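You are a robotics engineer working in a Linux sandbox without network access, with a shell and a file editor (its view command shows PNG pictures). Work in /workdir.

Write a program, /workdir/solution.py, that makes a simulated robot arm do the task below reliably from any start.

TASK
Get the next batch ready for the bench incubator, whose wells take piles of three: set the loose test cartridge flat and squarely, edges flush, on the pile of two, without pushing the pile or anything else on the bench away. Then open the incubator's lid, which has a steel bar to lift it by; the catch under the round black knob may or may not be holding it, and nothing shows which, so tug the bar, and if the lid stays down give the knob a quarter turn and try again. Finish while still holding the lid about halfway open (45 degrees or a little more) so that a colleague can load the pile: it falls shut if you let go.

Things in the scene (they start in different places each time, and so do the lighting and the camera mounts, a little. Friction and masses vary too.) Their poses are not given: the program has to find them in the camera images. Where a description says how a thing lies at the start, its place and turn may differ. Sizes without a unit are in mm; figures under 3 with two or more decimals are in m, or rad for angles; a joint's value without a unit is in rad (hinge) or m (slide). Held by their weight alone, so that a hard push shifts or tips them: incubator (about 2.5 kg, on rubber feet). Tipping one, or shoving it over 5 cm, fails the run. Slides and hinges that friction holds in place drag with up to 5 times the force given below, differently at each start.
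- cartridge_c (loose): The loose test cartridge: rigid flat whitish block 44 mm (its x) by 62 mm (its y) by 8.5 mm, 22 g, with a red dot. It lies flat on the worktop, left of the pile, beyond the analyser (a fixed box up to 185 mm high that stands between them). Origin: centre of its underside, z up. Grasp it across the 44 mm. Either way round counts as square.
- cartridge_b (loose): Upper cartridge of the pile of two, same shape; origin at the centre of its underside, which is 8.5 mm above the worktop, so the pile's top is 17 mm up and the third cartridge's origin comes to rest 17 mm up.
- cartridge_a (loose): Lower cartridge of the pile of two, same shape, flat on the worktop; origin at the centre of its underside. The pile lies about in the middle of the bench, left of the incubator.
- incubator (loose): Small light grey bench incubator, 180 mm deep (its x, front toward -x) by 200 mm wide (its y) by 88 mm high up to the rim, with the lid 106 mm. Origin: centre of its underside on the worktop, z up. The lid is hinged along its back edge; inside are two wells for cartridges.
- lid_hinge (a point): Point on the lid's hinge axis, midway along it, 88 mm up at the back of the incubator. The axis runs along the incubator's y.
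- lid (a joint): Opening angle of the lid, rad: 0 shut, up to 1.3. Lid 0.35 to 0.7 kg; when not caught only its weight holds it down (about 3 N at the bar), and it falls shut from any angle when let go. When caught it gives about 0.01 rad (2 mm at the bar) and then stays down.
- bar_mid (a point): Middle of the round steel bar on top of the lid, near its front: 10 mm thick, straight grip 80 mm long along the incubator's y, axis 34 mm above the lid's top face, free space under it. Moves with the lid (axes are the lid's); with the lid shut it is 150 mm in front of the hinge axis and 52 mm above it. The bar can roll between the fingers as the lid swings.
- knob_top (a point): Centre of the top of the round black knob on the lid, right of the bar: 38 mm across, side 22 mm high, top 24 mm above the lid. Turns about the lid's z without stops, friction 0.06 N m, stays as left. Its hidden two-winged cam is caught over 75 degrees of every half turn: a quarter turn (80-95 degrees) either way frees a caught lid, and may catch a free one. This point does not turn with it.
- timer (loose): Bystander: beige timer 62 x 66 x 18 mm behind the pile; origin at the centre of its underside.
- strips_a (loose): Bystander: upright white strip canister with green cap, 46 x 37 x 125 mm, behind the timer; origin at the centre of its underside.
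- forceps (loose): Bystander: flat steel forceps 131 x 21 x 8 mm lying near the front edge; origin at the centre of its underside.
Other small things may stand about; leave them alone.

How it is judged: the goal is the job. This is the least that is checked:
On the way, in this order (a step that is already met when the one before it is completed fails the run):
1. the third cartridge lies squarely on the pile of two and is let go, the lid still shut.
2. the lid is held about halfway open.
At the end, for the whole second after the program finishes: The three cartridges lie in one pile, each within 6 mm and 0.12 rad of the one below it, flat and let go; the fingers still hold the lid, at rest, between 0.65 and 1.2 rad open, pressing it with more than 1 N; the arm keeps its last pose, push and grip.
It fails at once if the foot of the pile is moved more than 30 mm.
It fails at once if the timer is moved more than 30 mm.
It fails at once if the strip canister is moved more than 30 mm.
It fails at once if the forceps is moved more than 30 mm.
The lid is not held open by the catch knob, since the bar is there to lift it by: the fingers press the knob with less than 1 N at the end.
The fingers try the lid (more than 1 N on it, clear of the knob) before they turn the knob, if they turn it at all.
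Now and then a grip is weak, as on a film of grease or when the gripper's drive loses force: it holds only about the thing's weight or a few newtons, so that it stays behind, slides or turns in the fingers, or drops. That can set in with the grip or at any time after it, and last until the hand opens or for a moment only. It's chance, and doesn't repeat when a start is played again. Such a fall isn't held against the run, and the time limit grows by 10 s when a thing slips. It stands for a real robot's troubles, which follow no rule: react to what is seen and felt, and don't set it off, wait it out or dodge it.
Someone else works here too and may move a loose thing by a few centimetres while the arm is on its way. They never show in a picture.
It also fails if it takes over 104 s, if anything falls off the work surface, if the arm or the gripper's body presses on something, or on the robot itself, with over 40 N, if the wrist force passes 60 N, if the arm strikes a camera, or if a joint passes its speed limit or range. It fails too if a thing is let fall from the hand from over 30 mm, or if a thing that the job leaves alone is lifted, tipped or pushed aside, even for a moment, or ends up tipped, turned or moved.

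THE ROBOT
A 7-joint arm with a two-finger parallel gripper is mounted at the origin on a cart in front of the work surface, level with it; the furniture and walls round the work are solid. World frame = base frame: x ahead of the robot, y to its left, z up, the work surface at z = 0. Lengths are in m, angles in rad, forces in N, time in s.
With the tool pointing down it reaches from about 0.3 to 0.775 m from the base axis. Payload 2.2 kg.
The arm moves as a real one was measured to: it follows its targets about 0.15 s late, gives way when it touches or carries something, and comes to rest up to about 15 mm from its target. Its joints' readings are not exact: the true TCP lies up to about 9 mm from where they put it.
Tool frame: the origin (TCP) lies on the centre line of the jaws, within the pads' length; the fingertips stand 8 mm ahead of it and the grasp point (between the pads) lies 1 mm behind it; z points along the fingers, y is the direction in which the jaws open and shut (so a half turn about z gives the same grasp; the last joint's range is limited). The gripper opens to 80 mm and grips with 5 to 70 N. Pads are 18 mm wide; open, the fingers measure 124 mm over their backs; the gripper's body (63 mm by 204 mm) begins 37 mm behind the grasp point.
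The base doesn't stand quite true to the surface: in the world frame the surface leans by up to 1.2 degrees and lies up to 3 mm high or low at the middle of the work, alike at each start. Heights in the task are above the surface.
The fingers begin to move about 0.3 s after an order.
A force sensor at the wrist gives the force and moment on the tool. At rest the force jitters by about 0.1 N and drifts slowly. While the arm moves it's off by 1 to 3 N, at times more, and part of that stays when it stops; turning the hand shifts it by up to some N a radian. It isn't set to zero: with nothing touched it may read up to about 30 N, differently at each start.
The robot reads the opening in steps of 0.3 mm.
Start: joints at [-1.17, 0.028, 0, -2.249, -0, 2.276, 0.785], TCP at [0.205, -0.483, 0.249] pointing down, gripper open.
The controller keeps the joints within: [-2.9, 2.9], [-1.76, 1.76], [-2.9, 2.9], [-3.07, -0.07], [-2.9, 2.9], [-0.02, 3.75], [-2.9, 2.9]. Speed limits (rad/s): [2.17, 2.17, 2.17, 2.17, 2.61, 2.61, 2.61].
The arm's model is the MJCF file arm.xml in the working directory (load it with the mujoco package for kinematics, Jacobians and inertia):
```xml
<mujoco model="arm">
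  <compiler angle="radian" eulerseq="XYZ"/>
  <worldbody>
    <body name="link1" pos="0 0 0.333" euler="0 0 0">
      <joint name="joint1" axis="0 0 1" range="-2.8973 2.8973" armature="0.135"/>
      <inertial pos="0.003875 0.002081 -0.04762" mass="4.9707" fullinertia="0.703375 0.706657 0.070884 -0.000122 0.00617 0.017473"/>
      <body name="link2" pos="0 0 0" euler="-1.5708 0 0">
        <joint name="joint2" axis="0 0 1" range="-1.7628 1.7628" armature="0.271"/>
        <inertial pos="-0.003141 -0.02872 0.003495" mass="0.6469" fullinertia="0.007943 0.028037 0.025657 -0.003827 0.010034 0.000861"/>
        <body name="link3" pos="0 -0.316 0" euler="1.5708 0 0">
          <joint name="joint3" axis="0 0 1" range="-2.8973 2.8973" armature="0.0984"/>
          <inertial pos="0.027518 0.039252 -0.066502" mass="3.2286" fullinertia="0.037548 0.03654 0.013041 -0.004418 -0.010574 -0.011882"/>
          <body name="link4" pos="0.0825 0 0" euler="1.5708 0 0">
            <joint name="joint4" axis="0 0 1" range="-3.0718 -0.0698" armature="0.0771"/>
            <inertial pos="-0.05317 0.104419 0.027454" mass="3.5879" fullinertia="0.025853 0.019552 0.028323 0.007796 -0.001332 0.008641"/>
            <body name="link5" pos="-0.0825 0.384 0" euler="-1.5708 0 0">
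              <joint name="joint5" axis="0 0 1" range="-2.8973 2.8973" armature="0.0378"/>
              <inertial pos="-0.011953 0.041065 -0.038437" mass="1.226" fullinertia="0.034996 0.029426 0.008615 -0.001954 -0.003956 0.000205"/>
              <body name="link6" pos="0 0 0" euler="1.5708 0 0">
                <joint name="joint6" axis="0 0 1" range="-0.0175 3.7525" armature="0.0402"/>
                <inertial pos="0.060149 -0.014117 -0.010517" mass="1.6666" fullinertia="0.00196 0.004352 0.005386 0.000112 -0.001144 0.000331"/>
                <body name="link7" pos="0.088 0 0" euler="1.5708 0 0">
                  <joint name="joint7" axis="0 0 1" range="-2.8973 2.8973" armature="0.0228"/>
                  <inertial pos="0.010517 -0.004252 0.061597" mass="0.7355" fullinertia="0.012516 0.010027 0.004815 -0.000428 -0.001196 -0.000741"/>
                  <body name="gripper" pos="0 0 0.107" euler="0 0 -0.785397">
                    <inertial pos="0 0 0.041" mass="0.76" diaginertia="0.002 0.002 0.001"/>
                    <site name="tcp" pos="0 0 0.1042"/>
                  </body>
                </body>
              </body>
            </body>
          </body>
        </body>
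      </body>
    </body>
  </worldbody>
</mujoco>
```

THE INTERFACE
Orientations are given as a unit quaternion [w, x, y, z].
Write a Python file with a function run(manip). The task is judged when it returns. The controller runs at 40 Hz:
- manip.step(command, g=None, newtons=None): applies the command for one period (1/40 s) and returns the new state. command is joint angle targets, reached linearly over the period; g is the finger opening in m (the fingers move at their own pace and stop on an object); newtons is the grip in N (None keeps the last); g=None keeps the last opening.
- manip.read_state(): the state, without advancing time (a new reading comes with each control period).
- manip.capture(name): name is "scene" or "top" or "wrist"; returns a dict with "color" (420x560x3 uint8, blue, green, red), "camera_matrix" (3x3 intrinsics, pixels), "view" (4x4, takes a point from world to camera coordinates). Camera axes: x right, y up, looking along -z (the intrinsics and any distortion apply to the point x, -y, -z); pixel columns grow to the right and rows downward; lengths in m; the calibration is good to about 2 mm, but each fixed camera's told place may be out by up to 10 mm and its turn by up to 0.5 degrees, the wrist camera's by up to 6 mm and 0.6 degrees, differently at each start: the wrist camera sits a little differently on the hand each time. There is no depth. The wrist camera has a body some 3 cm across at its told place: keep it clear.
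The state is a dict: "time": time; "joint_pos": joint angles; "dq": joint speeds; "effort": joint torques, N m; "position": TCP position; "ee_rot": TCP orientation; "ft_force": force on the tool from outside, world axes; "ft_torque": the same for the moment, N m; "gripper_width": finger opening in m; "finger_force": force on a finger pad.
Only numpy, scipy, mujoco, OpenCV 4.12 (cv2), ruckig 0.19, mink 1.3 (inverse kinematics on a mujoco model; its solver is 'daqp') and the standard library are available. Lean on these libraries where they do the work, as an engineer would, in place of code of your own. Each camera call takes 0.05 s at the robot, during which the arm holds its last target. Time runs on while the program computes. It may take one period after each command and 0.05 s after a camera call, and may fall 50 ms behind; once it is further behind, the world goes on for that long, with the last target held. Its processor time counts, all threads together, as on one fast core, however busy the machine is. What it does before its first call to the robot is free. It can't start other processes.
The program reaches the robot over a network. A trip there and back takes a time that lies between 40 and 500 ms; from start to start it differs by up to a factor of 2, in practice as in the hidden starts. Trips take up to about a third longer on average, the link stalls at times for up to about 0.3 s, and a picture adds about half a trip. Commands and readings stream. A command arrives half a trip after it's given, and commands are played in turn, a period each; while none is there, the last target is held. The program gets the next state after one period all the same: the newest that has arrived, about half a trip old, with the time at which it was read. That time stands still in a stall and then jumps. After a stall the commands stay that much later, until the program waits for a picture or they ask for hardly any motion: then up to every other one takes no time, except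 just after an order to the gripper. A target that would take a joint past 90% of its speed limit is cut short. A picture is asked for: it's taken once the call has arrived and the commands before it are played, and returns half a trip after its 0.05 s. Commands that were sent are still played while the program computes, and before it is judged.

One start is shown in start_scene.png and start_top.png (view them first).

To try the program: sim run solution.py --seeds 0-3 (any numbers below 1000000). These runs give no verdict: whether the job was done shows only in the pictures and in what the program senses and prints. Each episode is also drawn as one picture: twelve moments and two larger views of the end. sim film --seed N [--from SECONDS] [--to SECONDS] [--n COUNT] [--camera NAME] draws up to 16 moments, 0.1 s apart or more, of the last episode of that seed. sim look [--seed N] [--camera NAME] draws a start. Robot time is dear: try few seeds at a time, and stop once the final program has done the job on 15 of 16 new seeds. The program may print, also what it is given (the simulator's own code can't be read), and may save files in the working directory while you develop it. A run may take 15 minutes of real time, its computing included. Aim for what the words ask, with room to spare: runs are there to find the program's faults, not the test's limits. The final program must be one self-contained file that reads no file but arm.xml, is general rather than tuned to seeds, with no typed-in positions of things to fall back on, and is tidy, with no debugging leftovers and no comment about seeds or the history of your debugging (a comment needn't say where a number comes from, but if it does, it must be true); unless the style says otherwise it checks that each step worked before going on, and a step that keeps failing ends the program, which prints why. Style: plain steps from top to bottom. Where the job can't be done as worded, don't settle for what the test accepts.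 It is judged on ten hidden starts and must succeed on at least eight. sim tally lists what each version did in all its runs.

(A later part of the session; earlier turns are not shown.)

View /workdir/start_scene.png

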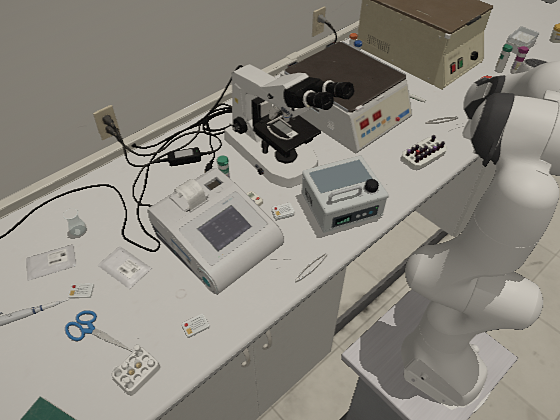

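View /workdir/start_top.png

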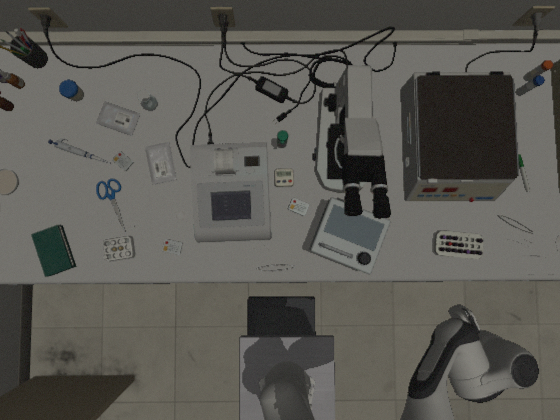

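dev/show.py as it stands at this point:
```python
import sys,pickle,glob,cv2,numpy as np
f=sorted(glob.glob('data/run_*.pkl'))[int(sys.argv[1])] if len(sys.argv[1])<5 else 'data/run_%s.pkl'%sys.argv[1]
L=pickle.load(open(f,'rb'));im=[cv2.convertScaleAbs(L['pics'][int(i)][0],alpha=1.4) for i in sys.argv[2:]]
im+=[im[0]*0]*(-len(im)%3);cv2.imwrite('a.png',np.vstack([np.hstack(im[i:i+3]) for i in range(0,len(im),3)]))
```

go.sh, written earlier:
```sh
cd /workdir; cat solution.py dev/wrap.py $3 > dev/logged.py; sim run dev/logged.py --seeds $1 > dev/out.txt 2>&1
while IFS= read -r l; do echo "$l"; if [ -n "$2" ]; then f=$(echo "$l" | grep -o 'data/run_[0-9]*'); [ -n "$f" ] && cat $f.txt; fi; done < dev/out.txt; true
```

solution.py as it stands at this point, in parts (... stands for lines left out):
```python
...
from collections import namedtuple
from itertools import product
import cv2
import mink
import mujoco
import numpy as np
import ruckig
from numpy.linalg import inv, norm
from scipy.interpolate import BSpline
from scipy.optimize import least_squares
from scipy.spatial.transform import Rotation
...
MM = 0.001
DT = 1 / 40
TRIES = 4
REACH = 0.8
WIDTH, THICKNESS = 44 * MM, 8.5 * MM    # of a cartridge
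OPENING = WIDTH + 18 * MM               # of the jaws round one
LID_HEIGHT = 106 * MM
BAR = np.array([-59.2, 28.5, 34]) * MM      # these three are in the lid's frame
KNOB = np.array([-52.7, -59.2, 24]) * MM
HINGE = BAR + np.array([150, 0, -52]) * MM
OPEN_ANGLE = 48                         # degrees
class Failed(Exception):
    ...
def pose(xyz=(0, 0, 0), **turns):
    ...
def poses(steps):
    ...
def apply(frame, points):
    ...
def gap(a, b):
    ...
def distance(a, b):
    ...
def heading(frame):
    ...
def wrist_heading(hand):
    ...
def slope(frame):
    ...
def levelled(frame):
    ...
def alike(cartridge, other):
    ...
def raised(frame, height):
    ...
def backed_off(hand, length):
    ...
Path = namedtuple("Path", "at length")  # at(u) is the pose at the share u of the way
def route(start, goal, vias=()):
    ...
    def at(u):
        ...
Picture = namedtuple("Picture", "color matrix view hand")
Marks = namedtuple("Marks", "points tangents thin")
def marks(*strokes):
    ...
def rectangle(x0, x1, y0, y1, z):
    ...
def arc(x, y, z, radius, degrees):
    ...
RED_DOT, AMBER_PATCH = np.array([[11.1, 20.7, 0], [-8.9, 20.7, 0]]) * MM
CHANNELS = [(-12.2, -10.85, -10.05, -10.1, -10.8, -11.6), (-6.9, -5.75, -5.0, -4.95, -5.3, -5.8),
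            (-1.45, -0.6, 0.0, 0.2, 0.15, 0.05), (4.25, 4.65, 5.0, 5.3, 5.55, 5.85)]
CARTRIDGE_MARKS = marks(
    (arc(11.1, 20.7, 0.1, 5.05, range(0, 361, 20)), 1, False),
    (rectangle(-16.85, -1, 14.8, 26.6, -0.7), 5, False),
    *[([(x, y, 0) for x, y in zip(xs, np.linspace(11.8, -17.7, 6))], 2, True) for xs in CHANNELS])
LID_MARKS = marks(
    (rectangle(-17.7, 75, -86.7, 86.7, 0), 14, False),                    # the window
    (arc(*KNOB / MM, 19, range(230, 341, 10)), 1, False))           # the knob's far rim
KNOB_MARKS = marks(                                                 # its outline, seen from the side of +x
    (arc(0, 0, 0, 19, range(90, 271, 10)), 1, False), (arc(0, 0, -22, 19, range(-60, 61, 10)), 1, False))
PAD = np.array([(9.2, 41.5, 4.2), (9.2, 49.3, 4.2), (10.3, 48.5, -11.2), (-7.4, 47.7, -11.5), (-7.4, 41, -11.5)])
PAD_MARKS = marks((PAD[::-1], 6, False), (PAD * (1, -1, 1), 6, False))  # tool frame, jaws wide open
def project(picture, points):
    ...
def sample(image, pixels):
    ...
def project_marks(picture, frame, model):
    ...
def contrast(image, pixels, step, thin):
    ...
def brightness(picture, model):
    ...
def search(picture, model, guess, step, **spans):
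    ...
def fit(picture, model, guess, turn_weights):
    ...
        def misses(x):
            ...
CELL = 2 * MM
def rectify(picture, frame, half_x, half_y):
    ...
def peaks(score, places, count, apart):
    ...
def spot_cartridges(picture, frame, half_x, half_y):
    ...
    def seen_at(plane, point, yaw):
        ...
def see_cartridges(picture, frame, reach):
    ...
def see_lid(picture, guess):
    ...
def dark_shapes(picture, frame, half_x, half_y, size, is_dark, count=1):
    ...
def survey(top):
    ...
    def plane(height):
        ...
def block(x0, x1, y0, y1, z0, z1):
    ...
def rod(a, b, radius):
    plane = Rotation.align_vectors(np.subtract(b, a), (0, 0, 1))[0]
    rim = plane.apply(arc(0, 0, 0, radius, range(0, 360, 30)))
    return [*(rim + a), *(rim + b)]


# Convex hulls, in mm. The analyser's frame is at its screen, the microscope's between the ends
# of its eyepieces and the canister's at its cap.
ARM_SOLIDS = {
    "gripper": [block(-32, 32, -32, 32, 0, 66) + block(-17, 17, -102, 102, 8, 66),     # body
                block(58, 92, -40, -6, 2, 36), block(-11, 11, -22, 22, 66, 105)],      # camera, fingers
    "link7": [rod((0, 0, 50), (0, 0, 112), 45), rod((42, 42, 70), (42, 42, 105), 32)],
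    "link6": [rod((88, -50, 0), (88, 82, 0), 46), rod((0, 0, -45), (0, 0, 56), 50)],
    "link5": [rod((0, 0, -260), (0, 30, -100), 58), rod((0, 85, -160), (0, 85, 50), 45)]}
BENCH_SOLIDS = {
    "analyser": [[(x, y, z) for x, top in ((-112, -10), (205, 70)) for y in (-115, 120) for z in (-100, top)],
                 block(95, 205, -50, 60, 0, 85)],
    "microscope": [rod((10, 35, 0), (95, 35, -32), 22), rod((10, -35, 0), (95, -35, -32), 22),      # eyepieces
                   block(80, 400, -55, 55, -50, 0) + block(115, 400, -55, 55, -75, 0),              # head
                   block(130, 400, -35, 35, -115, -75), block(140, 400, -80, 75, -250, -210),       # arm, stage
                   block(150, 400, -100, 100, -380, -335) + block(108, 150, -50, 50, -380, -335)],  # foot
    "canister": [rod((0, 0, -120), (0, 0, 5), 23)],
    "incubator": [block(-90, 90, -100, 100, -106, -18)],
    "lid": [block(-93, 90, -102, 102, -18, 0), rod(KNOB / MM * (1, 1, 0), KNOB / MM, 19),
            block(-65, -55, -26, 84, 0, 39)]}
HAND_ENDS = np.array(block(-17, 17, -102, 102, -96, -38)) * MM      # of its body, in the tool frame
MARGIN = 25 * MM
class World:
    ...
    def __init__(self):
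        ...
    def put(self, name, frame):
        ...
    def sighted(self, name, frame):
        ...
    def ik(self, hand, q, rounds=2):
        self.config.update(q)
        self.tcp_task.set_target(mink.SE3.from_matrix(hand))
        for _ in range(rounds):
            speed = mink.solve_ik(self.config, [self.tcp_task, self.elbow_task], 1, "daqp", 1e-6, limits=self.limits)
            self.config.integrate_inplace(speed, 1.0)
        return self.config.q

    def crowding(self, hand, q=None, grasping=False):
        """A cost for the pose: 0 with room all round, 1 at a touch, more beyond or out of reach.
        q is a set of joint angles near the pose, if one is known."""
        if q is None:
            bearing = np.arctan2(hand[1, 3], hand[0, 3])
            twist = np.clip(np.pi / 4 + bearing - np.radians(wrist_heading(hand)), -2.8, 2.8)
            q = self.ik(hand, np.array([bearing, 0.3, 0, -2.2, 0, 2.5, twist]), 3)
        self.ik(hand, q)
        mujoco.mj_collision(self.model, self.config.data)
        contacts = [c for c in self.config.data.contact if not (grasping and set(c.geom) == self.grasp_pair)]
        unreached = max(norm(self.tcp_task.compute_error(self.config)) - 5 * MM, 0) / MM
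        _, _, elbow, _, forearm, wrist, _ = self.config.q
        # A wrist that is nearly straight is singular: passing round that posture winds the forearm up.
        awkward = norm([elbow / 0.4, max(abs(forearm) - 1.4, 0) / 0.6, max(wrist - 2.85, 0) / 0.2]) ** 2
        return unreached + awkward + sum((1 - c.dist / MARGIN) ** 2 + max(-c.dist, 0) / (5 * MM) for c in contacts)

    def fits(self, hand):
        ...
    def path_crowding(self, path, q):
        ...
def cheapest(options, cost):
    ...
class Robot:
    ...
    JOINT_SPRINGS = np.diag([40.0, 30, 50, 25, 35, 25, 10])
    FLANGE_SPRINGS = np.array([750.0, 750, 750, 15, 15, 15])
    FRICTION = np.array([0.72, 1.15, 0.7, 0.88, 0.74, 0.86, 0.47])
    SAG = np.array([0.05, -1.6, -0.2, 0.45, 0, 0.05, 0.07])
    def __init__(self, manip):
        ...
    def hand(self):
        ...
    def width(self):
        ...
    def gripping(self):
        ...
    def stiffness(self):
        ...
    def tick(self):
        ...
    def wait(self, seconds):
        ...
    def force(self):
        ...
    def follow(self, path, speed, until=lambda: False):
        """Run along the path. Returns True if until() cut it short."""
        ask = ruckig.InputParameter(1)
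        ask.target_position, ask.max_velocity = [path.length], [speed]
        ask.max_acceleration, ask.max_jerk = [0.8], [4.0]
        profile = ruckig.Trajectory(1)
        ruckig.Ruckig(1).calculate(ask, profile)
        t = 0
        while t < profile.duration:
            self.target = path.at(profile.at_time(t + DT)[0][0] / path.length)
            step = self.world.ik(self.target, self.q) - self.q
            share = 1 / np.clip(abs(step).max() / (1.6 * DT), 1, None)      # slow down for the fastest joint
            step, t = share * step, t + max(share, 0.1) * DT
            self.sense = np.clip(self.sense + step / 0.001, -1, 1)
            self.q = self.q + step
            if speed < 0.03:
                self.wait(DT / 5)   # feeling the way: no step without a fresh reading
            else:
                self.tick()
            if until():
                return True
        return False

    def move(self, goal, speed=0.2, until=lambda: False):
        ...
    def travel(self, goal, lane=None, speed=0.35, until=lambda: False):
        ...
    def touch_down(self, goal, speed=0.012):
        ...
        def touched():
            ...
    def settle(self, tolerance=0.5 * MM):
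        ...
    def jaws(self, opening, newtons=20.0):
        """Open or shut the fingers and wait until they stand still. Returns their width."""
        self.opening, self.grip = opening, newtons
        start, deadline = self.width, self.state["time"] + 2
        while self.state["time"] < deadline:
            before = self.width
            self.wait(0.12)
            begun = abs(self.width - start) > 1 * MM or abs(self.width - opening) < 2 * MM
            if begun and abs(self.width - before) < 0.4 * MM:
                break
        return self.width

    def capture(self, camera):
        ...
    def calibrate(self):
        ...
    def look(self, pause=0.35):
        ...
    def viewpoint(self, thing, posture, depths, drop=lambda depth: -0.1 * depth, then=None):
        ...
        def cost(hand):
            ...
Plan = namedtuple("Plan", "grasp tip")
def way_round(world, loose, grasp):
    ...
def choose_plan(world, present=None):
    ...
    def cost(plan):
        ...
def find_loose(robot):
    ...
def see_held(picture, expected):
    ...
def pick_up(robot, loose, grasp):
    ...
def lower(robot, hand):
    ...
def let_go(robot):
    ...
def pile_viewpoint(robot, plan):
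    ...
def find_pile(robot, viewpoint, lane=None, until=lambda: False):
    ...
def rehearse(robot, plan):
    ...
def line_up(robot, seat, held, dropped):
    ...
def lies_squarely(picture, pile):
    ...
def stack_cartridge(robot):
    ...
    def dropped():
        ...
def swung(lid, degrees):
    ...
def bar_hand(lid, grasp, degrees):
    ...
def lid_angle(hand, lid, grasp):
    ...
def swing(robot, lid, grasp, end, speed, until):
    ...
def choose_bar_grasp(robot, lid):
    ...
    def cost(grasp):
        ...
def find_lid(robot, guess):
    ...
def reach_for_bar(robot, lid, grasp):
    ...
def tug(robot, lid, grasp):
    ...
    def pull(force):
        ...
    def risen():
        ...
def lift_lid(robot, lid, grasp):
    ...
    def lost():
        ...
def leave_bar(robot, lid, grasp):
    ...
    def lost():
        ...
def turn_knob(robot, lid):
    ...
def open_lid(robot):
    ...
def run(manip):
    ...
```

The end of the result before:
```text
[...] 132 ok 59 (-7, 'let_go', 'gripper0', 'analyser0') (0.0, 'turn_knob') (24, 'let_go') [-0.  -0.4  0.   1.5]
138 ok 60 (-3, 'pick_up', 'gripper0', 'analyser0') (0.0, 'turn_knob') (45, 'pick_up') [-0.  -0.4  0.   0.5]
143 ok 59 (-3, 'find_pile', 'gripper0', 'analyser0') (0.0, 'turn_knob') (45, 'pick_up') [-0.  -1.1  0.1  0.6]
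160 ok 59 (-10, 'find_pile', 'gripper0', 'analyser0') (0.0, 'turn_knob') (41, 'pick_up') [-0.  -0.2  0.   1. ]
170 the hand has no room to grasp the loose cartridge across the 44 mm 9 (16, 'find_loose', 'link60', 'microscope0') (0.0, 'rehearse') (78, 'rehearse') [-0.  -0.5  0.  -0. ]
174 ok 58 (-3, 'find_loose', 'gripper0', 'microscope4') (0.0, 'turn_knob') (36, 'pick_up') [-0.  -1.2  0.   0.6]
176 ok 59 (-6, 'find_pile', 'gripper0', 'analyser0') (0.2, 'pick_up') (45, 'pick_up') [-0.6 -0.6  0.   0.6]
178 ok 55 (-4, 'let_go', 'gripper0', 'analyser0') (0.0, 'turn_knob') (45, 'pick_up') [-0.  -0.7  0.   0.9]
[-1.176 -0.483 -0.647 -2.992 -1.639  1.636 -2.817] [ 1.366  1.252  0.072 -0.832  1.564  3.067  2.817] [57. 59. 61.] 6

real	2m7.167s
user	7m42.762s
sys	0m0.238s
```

```bash
cd /workdir && python3 - <<'E'
s=open('solution.py').read()
def rep(a,b,n=1):
    global s
    assert s.count(a)==n,(a,s.count(a));s=s.replace(a,b)
rep('rod((0, 0, -120), (0, 0, 5), 23)','rod((0, 0, -120), (0, 0, 5), 26)')
rep('''    def crowding(self''','''    def shortfall(self):
        """How far the last solution of ik is from the pose asked for."""
        return norm(self.tcp_task.compute_error(self.config))

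    def crowding(self''')
rep('max(norm(self.tcp_task.compute_error(self.config)) - 5 * MM, 0)','max(self.shortfall() - 5 * MM, 0)')
rep('''            share = 1 /''','''            if self.world.shortfall() > 0.04:
                raise Failed("the way leads out of the arm's reach")
            share = 1 /''')
open('solution.py','w').write(s)
E
bash dev/go.sh 249,286,124 v | grep -v "travel\|see_cart"
```

```text
seed 249: ran (52.07 s, 4.55 s of it while the program computed)
  peaks (forces smoothed over 0.04 s; joint_speed as a share of its limit): {'wrist_N': 6.71, 'joint_speed': 0.62}
  printed:
    the cartridge lies 1.8 mm and 0.2 degrees off the pile
    holding the lid at 48 degrees
    log data/run_1799223711944
  0.2 p0 calibrate  [[2.7 4.4 4.9] [-0.   0.1 -0.2]]
  0.5 p1 survey loose[[366.  314.    8.5] [ 0.   0.  21.9]] pile[[428.5 114.4  17. ] [ 0.   0.  16.2]] lid[[ 481.4 -162.6  106. ] [  0.    0.  -25.7]] 
  0.5 p1 choose_plan [[ 0.  15.   2.7] [180.  12.  90.]] [[-2.2  0.   4.4] [  0. -12.   0.]] 
  5.6 p2 choose_plan [[ 0.  15.   4.6] [180.  32.  90.]] [[-4.2  0.   7. ] [  0. -20.   0.]] 
  8.0 p3 choose_plan [[ 0.  15.   4.6] [180.  32.  90.]] [[-4.2  0.   7. ] [  0. -20.   0.]] 
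 10.6 p4 settle  err [ 1.   2.1 -2.1] [ 6.2  0.1 -1.5] F [9.1 4.2 0. ] w 61.9 ff 0.0 trim [ 0.1 -1.6 -0.2  0.5  0.   0.1  0.1]
 11.2 p4 rehearse [[ 0.  15.   4.6] [180.  32.  90.]] [[-4.2  0.   7. ] [  0. -20.   0.]] [[-5.1 20.8 74.3] [156.8  29.9  77.9]] [[-0.6  0.1 -0.1] [0.  0.  0.1]] 
 13.3 p5 choose_plan [[ 0.  15.   4.6] [180.  32.  90.]] [[-4.2  0.   7. ] [  0. -20.   0.]] 
 17.5 p8 settle  err [ 0.   0.6 -0.3] [ 0.8 -0.1  1.4] F [ 0.6  0.4 -0.5] w 61.9 ff 0.0 trim [-0.2 -1.4 -0.4  0.3 -0.  -0.2 -0. ]
 20.2 p11 settle  err [0.3 0.1 0. ] [-0.5 -0.2 -0.1] F [-0.4  0.   0.1] w 61.9 ff 0.0 trim [-0.2 -1.4 -0.5  0.3 -0.  -0.3 -0. ]
 21.4 p11 touch_down False err [ 0.   0.1 -0.3] [-2.   0.4  0.9] F [ 0.1 -0.3 -0.2] w 61.9 ff 0.0
 22.4 p11 jaws 0.0439 err [ 0.4  0.4 -0.2] [-1.4 -0.2  0.9] F [-0.2 -0.1 -0.1] w 43.9 ff 3.4
 23.6 p12 see_held [[-9.6 -0.1 13.5] [-144.5   -0.2   90.3]] 
 23.6 p12 pick_up [[-9.6 -0.1 13.5] [-144.5   -0.2   90.3]] 
 27.1 p14 see_held [[-9.6 -0.2 13.4] [-144.5   -0.2   90.3]] 
 30.6 p18 settle  err [-0.6 -0.3  0.9] [-0.5 -0.7  0.7] F [ 0.  -0.5  0.3] w 42.9 ff 30.0 trim [-0.  -1.5 -0.3  0.2  0.1 -0.3 -0.1]
 30.6 p18 see_held [[-9.6 -0.1 13.4] [-144.5   -0.2   90.3]] 
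 32.2 p18 touch_down False err [0.1 0.1 1.1] [-0.8 -0.1  0.7] F [-0.9 -0.   1. ] w 42.9 ff 30.0
 33.3 p18 touch_down True err [0.3 0.2 4. ] [-0.3 -2.9  2.3] F [-1.2  0.   4.1] w 42.9 ff 30.0
 34.2 p18 jaws 0.055 err [-0.2  0.1  0.5] [-0.2 -0.5 -0.5] F [-1.7 -0.3  1.3] w 55.0 ff 0.0
 38.5 p20 see_lid [[ 492.3 -167.5  116.4] [ -0.7  -0.8 -25.3]] 
 38.5 p20 choose_bar_grasp [[-59.2   9.7  32.4] [180. -38.  90.]] 
 44.2 p25 settle  err [ 1.4 -0.5  1.6] [-1.1 -3.1 -0.2] F [-0.5 -0.5 -1.1] w 36.0 ff 0.0 trim [ 0.2 -1.7 -0.1  1.   0.1 -0.   0.1]
 44.2 p25 reach_for_bar [[ 486.  -164.5  116.4] [  0.    0.  -25.3]] 
 45.3 p25 jaws 0.0093 err [ 1.9 -0.9  2. ] [-1.5 -3.3 -0.1] F [ 1.6 -0.8 -4.6] w 9.3 ff 20.0
 47.3 p25 tug free err [-1.8  0.8 -7.8] [-3.7  8.4  1. ] F [-0.5  0.4 -5.8] w 9.3 ff 20.0
 50.6 p25 lift_lid True err [-5.2  1.7  2.6] [7.  8.3 6.2] F [-5.5  0.9  2.9] w 8.7 ff 19.9
seed 286: ran (73.06 s, 2.81 s of it while the program computed)
  peaks (forces smoothed over 0.04 s; joint_speed as a share of its limit): {'wrist_N': 12.11, 'joint_speed': 0.61}
  printed:
    the cartridge lies 0.3 mm and 0.3 degrees off the pile
    the lid is caught; turning the knob
    holding the lid at 48 degrees
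    log data/run_1799223727422
  0.2 p0 calibrate  [[-2.9  2.1  2. ] [-0.  -0.1  0.3]]
  0.4 p1 survey loose[[428.9 321.7   8.5] [  0.    0.  -18.1]] pile[[520.6 -21.3  17. ] [  0.    0.  -21.9]] lid[[ 530.  -236.5  106. ] [  0.    0.  -11.4]] 
  0.4 p1 choose_plan [[ -0.  -15.    3.8] [180. -22.  90.]] [[0. 0. 0.] [0. 0. 0.]] 
  4.8 p2 choose_plan [[ -0.  -15.    3.8] [180. -22.  90.]] [[0. 0. 0.] [0. 0. 0.]] 
  6.9 p3 settle  err [ 2.1  0.3 -2.6] [-2.1 -0.3  0.9] F [ 1.8 -1.8 -2.6] w 61.9 ff 0.0 trim [ 0.1 -1.6 -0.2  0.5  0.   0.1  0.1]
  7.5 p3 rehearse [[ -0.  -15.    3.8] [180. -22.  90.]] [[0. 0. 0.] [0. 0. 0.]] [[-24.1 -64.1 110.3] [180.  -7.  90.]] [[-1.5 -1.1 -0.5] [ 0.   0.  -0.2]] 
 10.3 p4 choose_plan [[ -0.  -15.    3.8] [180. -22.  90.]] [[0. 0. 0.] [0. 0. 0.]] 
 16.2 p7 settle  err [ 0.1 -0.3  0.4] [-0.1  0.1  1.2] F [-1.7  1.3  0.2] w 61.9 ff 0.0 trim [-0.4 -2.  -0.4  0.8  0.1  0.2  0.1]
 19.5 p11 settle  err [-0.1  0.2 -0.1] [0.3 0.1 0.1] F [ 0.2  0.  -0.1] w 61.9 ff 0.0 trim [-0.3 -1.8 -0.5  0.7  0.   0.2  0.1]
 20.7 p11 touch_down False err [-0.4  0.5 -0.7] [-0.   0.1  0.6] F [-0.7  0.2  0.2] w 61.9 ff 0.0
 21.5 p11 jaws 0.0433 err [-0.1  0.7 -0.4] [ 0.5 -0.5  0.5] F [-0.5  0.3  0. ] w 43.3 ff 30.0
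 22.7 p12 see_held [[13.4  0.5  8.7] [158.1  -0.   89.9]] 
 22.7 p12 pick_up [[13.4  0.5  8.7] [158.1  -0.   89.9]] 
 30.1 p14 see_held [[13.4  0.3  8.6] [158.   -0.1  89.8]] 
 32.8 p17 settle  err [0.3 0.  0. ] [ 0.1 -0.1 -0. ] F [ 1.9 -1.3 -0.2] w 43.3 ff 30.0 trim [ 0.1 -1.5 -0.3  0.4  0.1  0.   0.1]
 32.8 p17 see_held [[13.3  0.3  8.8] [157.7  -0.   89.9]] 
 34.4 p17 touch_down True err [ 0.3 -0.   2.1] [ 2.4 -1.7 -0.1] F [-0.3 -0.2  2. ] w 43.3 ff 30.0
 35.4 p17 jaws 0.0554 err [0.2 0.  0.2] [2.3 0.4 0.4] F [ 0.1 -0.   0.7] w 55.4 ff 0.0
 39.7 p19 see_lid [[ 535.5 -248.1  117.6] [ -1.1  -0.8 -12.9]] 
 39.7 p19 choose_bar_grasp [[-58.6   9.4  32.3] [157.6 -26.2 100.3]] 
 44.6 p23 settle  err [-0.8  0.4 -0.8] [ 2.3  1.1 -0.6] F [-0.1  0.3  0.7] w 36.0 ff 0.0 trim [ 0.  -1.4 -0.   0.4  0.   0.   0.1]
 44.6 p23 reach_for_bar [[ 527.7 -246.3  117.6] [  0.    0.  -12.9]] 
 45.7 p23 jaws 0.0093 err [ 1.2 -0.3  0.1] [-2.  -2.6 -4.1] F [-0.3  0.4  4.5] w 9.3 ff 20.0
 47.8 p23 tug caught err [ -2.8   0.6 -10.1] [-2.8 14.3  0.2] F [  2.7  -0.4 -11.8] w 9.3 ff 20.0
 49.4 p23 jaws 0.036 err [-0.3  0.3 -1.3] [ 0.7  3.3 -0.4] F [-0.2 -0.1 -0.1] w 36.0 ff 0.0
 55.9 p28 settle  err [ 0.8 -0.1  0.7] [-0.6 -1.3 -0. ] F [-0.3 -0.5 -0.5] w 59.9 ff 0.0 trim [ 0.3 -1.8  0.1  0.8 -0.   0.1  0.1]
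 56.8 p28 jaws 0.0374 err [0.3 0.4 0.8] [0.9 1.6 0.4] F [ 0.3  0.1 -3. ] w 37.4 ff 30.0
 59.8 p28 jaws 0.054 err [-1.4  0.5  0.8] [ 1.1 10.7  1.7] F [0.1 1.6 0.2] w 54.0 ff 0.0
 60.5 p28 turn_knob None 
 65.3 p32 settle  err [ 0.1 -0.4 -0.6] [ 1.3  0.3 -0.2] F [0.4 0.5 0.4] w 36.0 ff 0.0 trim [ 0.  -1.3 -0.1  0.6  0.1  0.1  0. ]
 65.3 p32 reach_for_bar [[ 526.8 -246.1  117.6] [  0.    0.  -12.9]] 
 66.3 p32 jaws 0.0093 err [ 2.  -1.   0.2] [ 0.1 -3.2 -2.2] F [-3.1  1.9  4. ] w 9.3 ff 20.0
 68.3 p32 tug free err [-2.1  0.  -9.3] [-1.2  8.7 -0.2] F [-0.1 -0.4 -5.6] w 9.3 ff 20.0
 71.6 p32 lift_lid True err [-5.2  0.   1.9] [4.8 5.2 2.5] F [-5.1  0.4  3.4] w 9.0 ff 20.0
seed 124: ran (47.64 s, 2.59 s of it while the program computed)
  peaks (forces smoothed over 0.04 s; joint_speed as a share of its limit): {'wrist_N': 6.74, 'joint_speed': 0.62}
  printed:
    the cartridge lies 1.0 mm and 0.2 degrees off the pile
    holding the lid at 48 degrees
    log data/run_1799223707249
  0.2 p0 calibrate  [[0.3 3.7 3.9] [-0.   0.1 -0.4]]
  0.4 p1 survey loose[[429.6 312.6   8.5] [ 0.   0.  26.2]] pile[[424. 106.  17.] [ 0.  0. 10.]] lid[[ 550.4 -250.7  106. ] [ 0.   0.  -9.7]] 
  0.4 p1 choose_plan [[ 0.  15.   4.6] [180.  32.  90.]] [[-4.2  0.   7. ] [  0. -20.   0.]] 
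  5.2 p2 choose_plan [[ 0.  15.   4.6] [180.  32.  90.]] [[-4.2  0.   7. ] [  0. -20.   0.]] 
  7.1 p3 settle  err [ 0.5  2.5 -0.8] [ 6.5 -1.6  0.1] F [-7.3  9.3 -4.2] w 61.9 ff 0.0 trim [ 0.1 -1.6 -0.2  0.5  0.   0.1  0.1]
  7.7 p3 rehearse [[ 0.  15.   4.6] [180.  32.  90.]] [[-4.2  0.   7. ] [  0. -20.   0.]] [[ 0.1  2.9 67.7] [156.8  29.9  77.9]] [[-0.2  0.8  0.1] [ 0.  0. -0.]] 
  9.9 p4 choose_plan [[ 0.  15.   4.6] [180.  32.  90.]] [[-4.2  0.   7. ] [  0. -20.   0.]] 
 13.8 p7 settle  err [-0.4  0.8 -0. ] [1.5 0.5 1.7] F [-0.2 -0.6  0.5] w 61.9 ff 0.0 trim [-0.1 -1.5 -0.2  0.4 -0.  -0.2 -0. ]
 16.4 p10 settle  err [0.1 0.1 0.2] [-0.4 -0.6  0.3] F [0.2 0.4 0.2] w 61.9 ff 0.0 trim [-0.2 -1.6 -0.5  0.4 -0.  -0.3 -0. ]
 17.6 p10 touch_down False err [ 0.1  0.1 -0.1] [-1.9  0.2  0.8] F [-0.5 -0.3 -0.5] w 61.9 ff 0.0
 18.5 p10 jaws 0.0429 err [0.3 0.4 0.1] [-1.5 -0.2  0.9] F [-0.4 -0.4 -0.2] w 42.9 ff 30.0
 19.6 p11 see_held [[-10.4  -0.3  12. ] [-148.    -0.3   90.4]] 
 19.6 p11 pick_up [[-10.4  -0.3  12. ] [-148.    -0.3   90.4]] 
 23.1 p13 see_held [[-10.4  -0.4  11.8] [-148.1   -0.4   90.6]] 
 26.3 p17 settle  err [-0.7 -0.4  1.1] [ 0.  -1.2 -0. ] F [-0.  -0.1 -0.9] w 42.9 ff 30.0 trim [-0.  -1.4 -0.4  0.1  0.1 -0.2 -0.1]
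 26.3 p17 see_held [[-10.5  -0.4  11.9] [-148.2   -0.4   90.6]] 
 28.1 p17 touch_down False err [0.1 0.1 1.1] [-0.4 -0.4  0.2] F [-0.2 -0.2  1. ] w 42.9 ff 30.0
 29.1 p17 touch_down True err [0.3 0.1 3.6] [ 0.  -3.   1.4] F [-1.  0.  4.] w 42.9 ff 30.0
 30.0 p17 jaws 0.055 err [0.2 0.1 0.4] [-0.7 -0.2 -0.2] F [-0.2 -0.1  0.3] w 55.0 ff 0.0
 34.6 p19 see_lid [[ 540.4 -253.5  117. ] [-0.9 -0.5 -7.9]] 
 34.6 p19 choose_bar_grasp [[-58.6   9.4  32.3] [157.6 -26.2 100.3]] 
 39.9 p24 settle  err [ 1.1 -0.7  1.4] [-1.5 -2.5 -0.1] F [-0.3  0.6  0.4] w 36.0 ff 0.0 trim [ 0.3 -2.1 -0.1  1.2  0.   0.1  0. ]
 39.9 p24 reach_for_bar [[ 533.  -252.4  117. ] [ 0.   0.  -7.9]] 
 40.9 p24 jaws 0.0093 err [ 1.5 -0.8  1.6] [-3.  -2.3  0.5] F [ 0.8 -0.3 -2.3] w 9.3 ff 20.0
 43.0 p24 tug free err [-2.7 -0.2 -8.4] [-2.5  9.1  1.3] F [-0.7  0.  -5.8] w 9.3 ff 20.0
 46.2 p24 lift_lid True err [-5.9 -0.4  2.8] [2.6 8.2 3.2] F [-5.8 -0.2  3.2] w 9.0 ff 19.9
seed 124 drawn, picture: /workdir/pics/film_32_124.png
seed 249 drawn, picture: /workdir/pics/film_32_249.png
seed 286 drawn, picture: /workdir/pics/film_32_286.png
3 run
```

View /workdir/pics/film_32_249.png

```bash
cd /workdir && python3 dev/show.py 1799223711944 13 18 19 21 25 4; cp a.png b.png
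```

View /workdir/b.png

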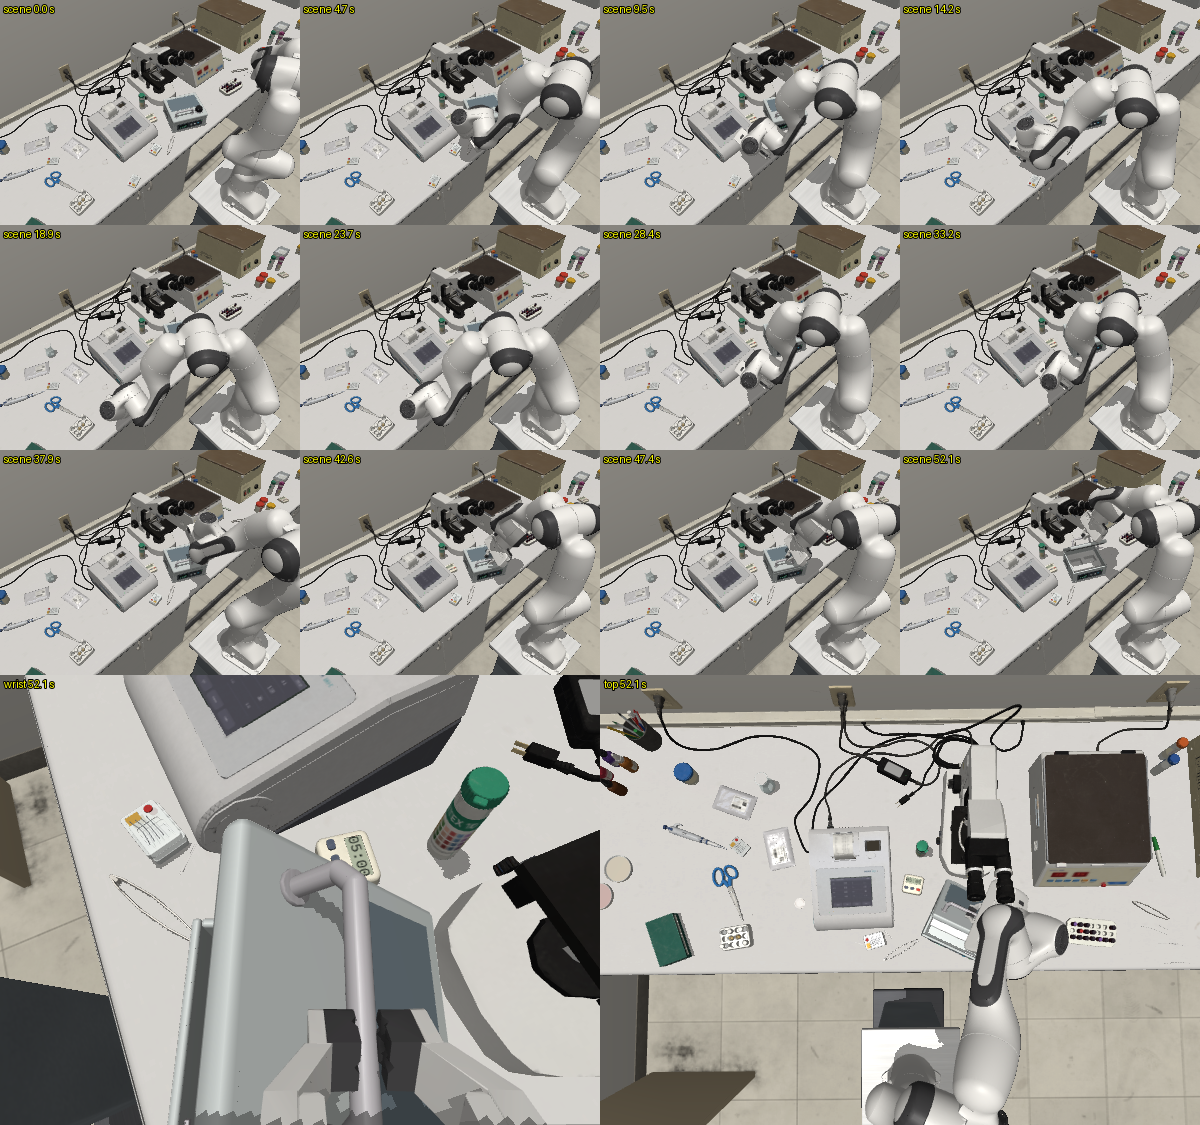

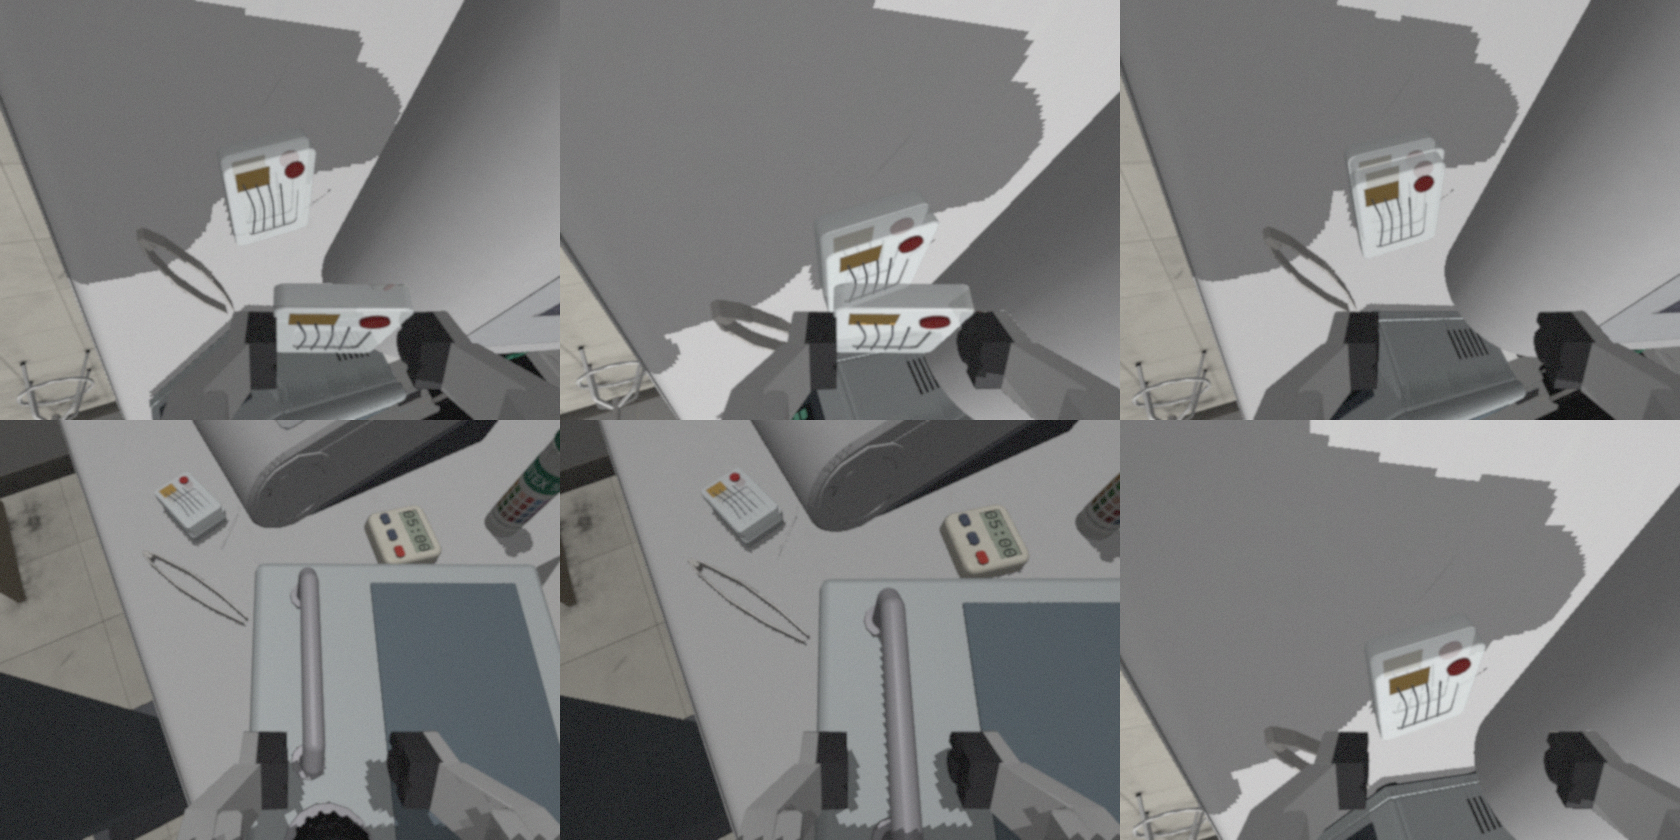

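```bash
cd /workdir && python3 - <<'E'
s=open('solution.py').read()
def rep(a,b,n=1):
    global s
    assert s.count(a)==n,(a,s.count(a));s=s.replace(a,b)
rep('''            before = self.width
            self.wait(0.12)
            begun = abs(self.width - start) > 1 * MM or abs(self.width - opening) < 2 * MM
            if begun and abs(self.width - before) < 0.4 * MM:
                break
''','''            before = self.width
            self.wait(0.12)
            arrived = abs(self.width - opening) < 2 * MM or (self.gripping and self.width < start - 1 * MM)
            if arrived and abs(self.width - before) < 0.4 * MM:
                break
''')
open('solution.py','w').write(s)
E
for k in carry above; do cat > dev/inj_$k.py <<E

import sys as _s
_I=dict(done=set(),until=-1);_t2=Robot.tick
def _tick2(s):
    fr=_s._getframe();st=[]
    while fr: st.append(fr.f_code.co_name);fr=fr.f_back
    k=None;th=s.world.things
    if '$k'=='carry' and 'find_pile' in st and s.opening==0 and s.hand[1,3]<(th['pile'][1,3]+th['loose'][1,3])/2: k='c'
    if '$k'=='above' and 'line_up' in st and distance(s.hand,th['pile'])<0.06: k='c'
    if 'lift_lid' in st and s.hand[2,3]>th['lid'][2,3]+0.085: k='b'
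    if k and k not in _I['done']: _I['done'].add(k);_I['until']=s.state['time']+.3;_I['w']=s.width+.008;print('inject',k,s.state['time'])
    o=s.opening
    if s.state['time']<_I['until']: s.opening=_I['w']
    _t2(s);s.opening=o
Robot.tick=_tick2
E
done
bash dev/go.sh 401,402 v dev/inj_carry.py | grep -v "travel\|settle\|jaws"; bash dev/go.sh 403,404 v dev/inj_above.py | grep -v "travel\|settle\|jaws"
```

```text
seed 401: ran (39.97 s, 2.27 s of it while the program computed)
  peaks (forces smoothed over 0.04 s; joint_speed as a share of its limit): {'wrist_N': 30.93, 'joint_speed': 0.62}; upsets: ['cartridge_c was moved 19 mm at 8.2 s']
  printed:
    inject c 20.2583
    the cartridge slipped out of the fingers; fetching it
    stopped: something keeps the arm from its target
    log data/run_1799223818721
  0.1 p0 calibrate  [[ 1.5 -2.5 -2.5] [-0.   0.1 -0.4]]
  0.3 p1 survey loose[[519.  404.2   8.5] [ 0.   0.  11.9]] pile[[429.    4.5  17. ] [ 0.   0.  13.8]] lid[[ 501.3 -195.9  106. ] [ 0.   0.  -6.3]] 
  0.3 p1 choose_plan [[0.  0.  2.7] [180. -12.  90.]] [[0. 0. 0.] [0. 0. 0.]] 
  4.4 p2 see_cartridges [[437.6   4.   22.3] [ 0.   0.  14.9]] 
  4.4 p2 choose_plan [[0.  0.  2.7] [180. -12.  90.]] [[0. 0. 0.] [0. 0. 0.]] 
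  6.1 p3 see_cartridges [[437.7   2.7  23.2] [-0. -0. 15.]] 
  6.7 p3 rehearse [[0.  0.  2.7] [180. -12.  90.]] [[0. 0. 0.] [0. 0. 0.]] [[ 21.8 -44.7  70.9] [180.   3.  90.]] [[-0.3 -1.2  0.9] [0.  0.  0.2]] 
  9.6 p4 see_cartridges [[544.  388.   12.4] [ 0.  -0.   9.4]] 
  9.6 p4 choose_plan [[0.  0.  2.7] [180. -12.  90.]] [[0. 0. 0.] [0. 0. 0.]] 
 13.2 p8 see_cartridges [[541.5 388.7  14.2] [-0.  -0.   9.5]] 
 16.2 p10 touch_down False err [-0.9 -0.9  0.4] [-1.2  3.   0.5] F [-0.   0.2  0.3] w 61.9 ff 0.0
 18.2 p11 see_held [[ 0.5 -0.2  3.1] [166.1   0.1  90.4]] 
 18.2 p11 pick_up [[ 0.5 -0.2  3.1] [166.1   0.1  90.4]] 
 23.1 p12 see_cartridges [[438.5   2.6  22.1] [ 0.   0.  14.8]] 
 23.1 p12 see_cartridges [[438.5   2.6  22.1] [ 0.   0.  14.8]] 
 24.9 p13 see_cartridges [[440.3  -1.6  20.1] [ 0.   0.  14.5]] [[414.1  61.7  10.3] [-0.   0.   1.1]] 
 24.9 p13 choose_plan [[ -0.  -15.    2.7] [180. -12.  90.]] [[0. 0. 0.] [0. 0. 0.]] 
 27.6 p14 see_cartridges [[437.8   2.6  21.5] [-0.   0.  14.8]] 
 27.6 p14 choose_plan [[ -0.  -15.    2.7] [180. -12.  90.]] [[0. 0. 0.] [0. 0. 0.]] 
 29.5 p15 see_cartridges [[437.3   2.5  22.8] [-0. -0. 15.]] 
 30.1 p15 rehearse [[ -0.  -15.    2.7] [180. -12.  90.]] [[0. 0. 0.] [0. 0. 0.]] [[ 21.7 -57.8  98. ] [180.   3.  90.]] [[-0.6  0.   1.3] [0.  0.  0.2]] 
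 31.7 p16 see_cartridges [[413.5  65.9  12.7] [0.  0.  1.3]] [[439.9   2.9  22.7] [ 0.   0.  14.8]] 
 35.4 p20 see_cartridges [[411.9  66.8  13.8] [-0.  -0.   1.6]] [[438.4   4.4  24.2] [-0.  -0.  15.1]] 
seed 402: ran (33.38 s, 3.23 s of it while the program computed)
  peaks (forces smoothed over 0.04 s; joint_speed as a share of its limit): {'wrist_N': 2.83, 'joint_speed': 0.56}; upsets: ['cartridge_c was moved 20 mm at 8.7 s']
  printed:
    inject c 20.5167
    the cartridge slipped out of the fingers; fetching it
    stopped: the hand has no room to grasp the loose cartridge across the 44 mm
    log data/run_1799223806597
  0.2 p0 calibrate  [[-1.   1.7  5.7] [-0.  -0.1  0.2]]
  0.4 p1 survey loose[[517.1 419.9   8.5] [ 0.   0.  34.3]] pile[[558.1 -63.4  17. ] [ 0.   0.  -6.2]] lid[[ 462.2 -285.5  106. ] [  0.    0.  -30.3]] 
  0.4 p1 choose_plan [[0. 8. 1.] [180.   0.  90.]] [[0. 0. 0.] [0. 0. 0.]] 
  4.5 p2 see_cartridges [[574.6 -74.1  24.8] [-0.  -0.  -5.3]] 
  4.5 p2 choose_plan [[0. 8. 1.] [180.   0.  90.]] [[0. 0. 0.] [0. 0. 0.]] 
  6.3 p3 see_cartridges [[572.9 -73.4  25.7] [-0.  -0.  -5.3]] 
  6.9 p3 rehearse [[0. 8. 1.] [180.   0.  90.]] [[0. 0. 0.] [0. 0. 0.]] [[ 23.8  10.6 101.9] [180.  15.  90.]] [[-1.8  0.5  0.9] [0. 0. 0.]] 
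 10.4 p4 see_cartridges [[536.8 433.2  12.5] [-0.  -0.  34.4]] 
 10.4 p4 choose_plan [[0. 8. 1.] [180.   0.  90.]] [[0. 0. 0.] [0. 0. 0.]] 
 13.6 p7 see_cartridges [[534.9 434.6  14. ] [-0.  -0.  34.6]] 
 16.0 p8 touch_down False err [-0.4 -0.8  0.3] [-1.   0.5 -0.1] F [-0.2 -0.4 -0.2] w 61.9 ff 0.0
 18.0 p9 see_held [[-7.  -0.3  0.7] [177.8   0.   90.4]] 
 18.0 p9 pick_up [[-7.  -0.3  0.7] [177.8   0.   90.4]] 
 23.6 p10 see_cartridges [[433.8  40.   13.3] [-0.  -0.  65.6]] 
 23.6 p10 choose_plan [[ 0. 15.  1.] [180.   0.  90.]] [[0. 0. 0.] [0. 0. 0.]] 
 26.5 p11 see_cartridges [[574.4 -74.8  24.4] [ 0.  -0.  -5.4]] 
 26.5 p11 choose_plan [[ 0. 15.  1.] [180.   0.  90.]] [[0. 0. 0.] [0. 0. 0.]] 
 29.5 p12 see_cartridges [[573.  -73.4  25.8] [-0.  -0.  -5.2]] 
 30.1 p12 rehearse [[ 0. 15.  1.] [180.   0.  90.]] [[0. 0. 0.] [0. 0. 0.]] [[23.8 19.6 95.7] [180.  15.  90.]] [[-1.6  1.3  1.5] [0.  0.  0.1]] 
 32.0 p13 see_cartridges [[435.4  40.   12.5] [-0.   0.  65.4]] 
seed 401 drawn, picture: /workdir/pics/film_34_401.png
seed 402 drawn, picture: /workdir/pics/film_34_402.png
2 run
seed 403: ran (35.88 s, 0.92 s of it while the program computed)
  peaks (forces smoothed over 0.04 s; joint_speed as a share of its limit): {'wrist_N': 2.97, 'joint_speed': 0.55}; upsets: ['cartridge_c was moved 28 mm at 8.7 s']
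  printed:
    inject c 24.25
    the cartridge turned in the fingers; putting it down to grip it afresh
    stopped: the loose cartridge is nowhere to be seen
    log data/run_1799223868189
  0.2 p0 calibrate  [[-3.9 -1.3  0.6] [-0.  -0.1  0.2]]
  0.3 p1 survey loose[[497.  414.    8.5] [0. 0. 0.]] pile[[563. -53.  17.] [0.  0.  5.7]] lid[[ 504.9 -256.2  106. ] [  0.    0.  -12.6]] 
  0.3 p1 choose_plan [[-0. -8.  1.] [180.   0.  90.]] [[0. 0. 0.] [0. 0. 0.]] 
  4.6 p2 see_cartridges [[567.2 -47.3  24.2] [-0.   0.   6.4]] 
  4.6 p2 choose_plan [[-0. -8.  1.] [180.   0.  90.]] [[0. 0. 0.] [0. 0. 0.]] 
  6.4 p3 see_cartridges [[566.9 -46.9  25.3] [-0.  -0.   6.3]] 
  7.0 p3 rehearse [[-0. -8.  1.] [180.   0.  90.]] [[0. 0. 0.] [0. 0. 0.]] [[ 27.  -38.8  81.6] [180.  15.  90.]] [[-0.3  0.4  1.1] [ 0.   0.  -0.1]] 
 10.3 p4 see_cartridges [[514.6 448.   12.4] [-0.   0.  -2.2]] 
 10.3 p4 choose_plan [[-0. -8.  1.] [180.   0.  90.]] [[0. 0. 0.] [0. 0. 0.]] 
 13.3 p7 see_cartridges [[512.4 449.3  13.8] [-0.  -0.  -2.2]] 
 16.4 p9 touch_down False err [-1.1 -0.9  0.5] [-2.6  2.9  0.2] F [-0.7  0.2 -0.2] w 61.9 ff 0.0
 18.3 p10 see_held [[ 9.  -0.4  0.9] [178.2   0.   90.5]] 
 18.3 p10 pick_up [[ 9.  -0.4  0.9] [178.2   0.   90.5]] 
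 23.0 p11 see_cartridges [[567.4 -47.4  24.1] [ 0.  -0.   6.3]] 
 25.0 p12 see_held None 
 30.1 p12 touch_down True err [ 2.8 -0.3  0.5] [ 1.  -5.1 -0.5] F [-0.2 -0.2 -0.3] w 0.3 ff 0.0
 32.9 p13 see_cartridges  
 32.9 p13 see_cartridges  
 34.5 p14 see_cartridges  
 34.5 p14 see_cartridges  
seed 404: ran (86.23 s, 0.82 s of it while the program computed)
  peaks (forces smoothed over 0.04 s; joint_speed as a share of its limit): {'wrist_N': 9.93, 'joint_speed': 0.61}; upsets: ['cartridge_c was moved 27 mm at 8.2 s']
  printed:
    inject c 24.2583
    the cartridge slipped out of the fingers; fetching it
    the cartridge lies 1.4 mm and 0.6 degrees off the pile
    the lid is caught; turning the knob
    inject b 80.675
    holding the lid at 49 degrees
    log data/run_1799223923932
  0.2 p0 calibrate  [[-5.6 -1.3 -1.3] [-0.  -0.2  0.4]]
  0.4 p1 survey loose[[395.6 376.6   8.5] [ 0.  0. 30.]] pile[[ 516.8 -112.8   17. ] [  0.    0.  -13.8]] lid[[ 493.5 -286.1  106. ] [  0.    0.  -20.6]] 
  0.4 p1 choose_plan [[0.  0.  2.7] [180.  12.  90.]] [[0. 0. 0.] [0. 0. 0.]] 
  4.2 p2 see_cartridges [[ 525.  -117.3   26. ] [ -0.   -0.  -13.1]] 
  4.2 p2 choose_plan [[0.  0.  2.7] [180.  12.  90.]] [[0. 0. 0.] [0. 0. 0.]] 
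  5.8 p3 see_cartridges [[ 525.9 -119.    25.7] [ -0.   -0.1 -13.3]] 
  6.4 p3 rehearse [[0.  0.  2.7] [180.  12.  90.]] [[0. 0. 0.] [0. 0. 0.]] [[  5.6 -19.4  95.5] [165.  12.  90.]] [[ 1.2 -1.4 -0.3] [ 0.   0.  -0.2]] 
  9.6 p4 see_cartridges [[425.  355.3  11.1] [ 0.  -0.  28.5]] 
  9.6 p4 choose_plan [[0.  0.  2.7] [180.  12.  90.]] [[0. 0. 0.] [0. 0. 0.]] 
 12.9 p7 see_cartridges [[421.3 357.3  13. ] [-0.  -0.  28.9]] 
 16.6 p10 touch_down False err [ 0.1 -0.2 -0.3] [-1.7  0.7  0.3] F [-0.   0.1  0.6] w 61.9 ff 0.0
 18.6 p11 see_held [[ 1.3 -0.3  2. ] [-169.1    0.    90. ]] 
 18.6 p11 pick_up [[ 1.3 -0.3  2. ] [-169.1    0.    90. ]] 
 23.2 p12 see_cartridges [[ 525.2 -118.1   25.1] [ -0.   -0.  -13.3]] 
 24.8 p13 see_held [[ 1.4 -0.3  2. ] [-169.    0.   90.]] 
 27.5 p16 see_held None 
 29.6 p17 see_cartridges [[ 528.2 -121.7   34.3] [ -0.   -0.  -14.9]] 
 29.6 p17 choose_plan [[0.  0.  2.7] [180.  12.  90.]] [[0. 0. 0.] [0. 0. 0.]] 
 33.5 p21 see_cartridges [[ 525.8 -119.7   34.2] [ -0.   -0.  -14.6]] 
 37.5 p24 touch_down False err [-0.  -0.1 -0.3] [-0.8  2.5 -0.3] F [-0.   0.1  0.1] w 61.9 ff 0.0
 39.5 p25 see_held [[ 1.3 -0.4  1.8] [-169.2   -0.    90. ]] 
 39.5 p25 pick_up [[ 1.3 -0.4  1.8] [-169.2   -0.    90. ]] 
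 41.0 p26 see_cartridges [[ 525.4 -117.7   25.7] [ -0.   -0.  -14.4]] 
 42.7 p27 see_held [[ 1.3 -0.4  1.7] [-169.4   -0.    90.1]] 
 45.3 p30 see_held [[ 1.3 -0.4  1.7] [-169.3   -0.    90. ]] 
 46.9 p30 touch_down True err [ 0.2 -0.1  2.5] [-2.5  0.8  0.2] F [-0.6 -0.1  2.6] w 43.3 ff 30.0
 49.9 p31 see_cartridges [[ 526.6 -118.6   34. ] [ -0.   -0.  -13.8]] 
 52.2 p32 see_lid [[ 502.  -298.   117.4] [ -0.9  -0.9 -22.1]] 
 52.2 p32 choose_bar_grasp [[-58.5  29.   32.2] [159.4 -14.1  95.2]] 
 56.8 p36 reach_for_bar [[ 500.1 -297.2  117.4] [  0.    0.  -22.1]] 
 59.7 p36 tug caught err [ -4.1   1.4 -11.2] [ 3.7 18.3  2.2] F [ -0.4  -0.3 -10. ] w 9.3 ff 20.0
 71.9 p41 turn_knob None 
 76.5 p45 reach_for_bar [[ 500.6 -297.4  117.4] [  0.    0.  -22.1]] 
 79.4 p45 tug free err [ -4.3   1.5 -10.6] [ 3.8 13.7  1.2] F [-1.8  1.  -5.9] w 9.3 ff 20.0
 84.8 p45 lift_lid True err [-3.5 -0.2  2.7] [3.2 1.9 1.3] F [-3.1  1.4  3.4] w 9.3 ff 20.0
seed 403 drawn, picture: /workdir/pics/film_36_403.png
seed 404 drawn, picture: /workdir/pics/film_36_404.png
2 run
```

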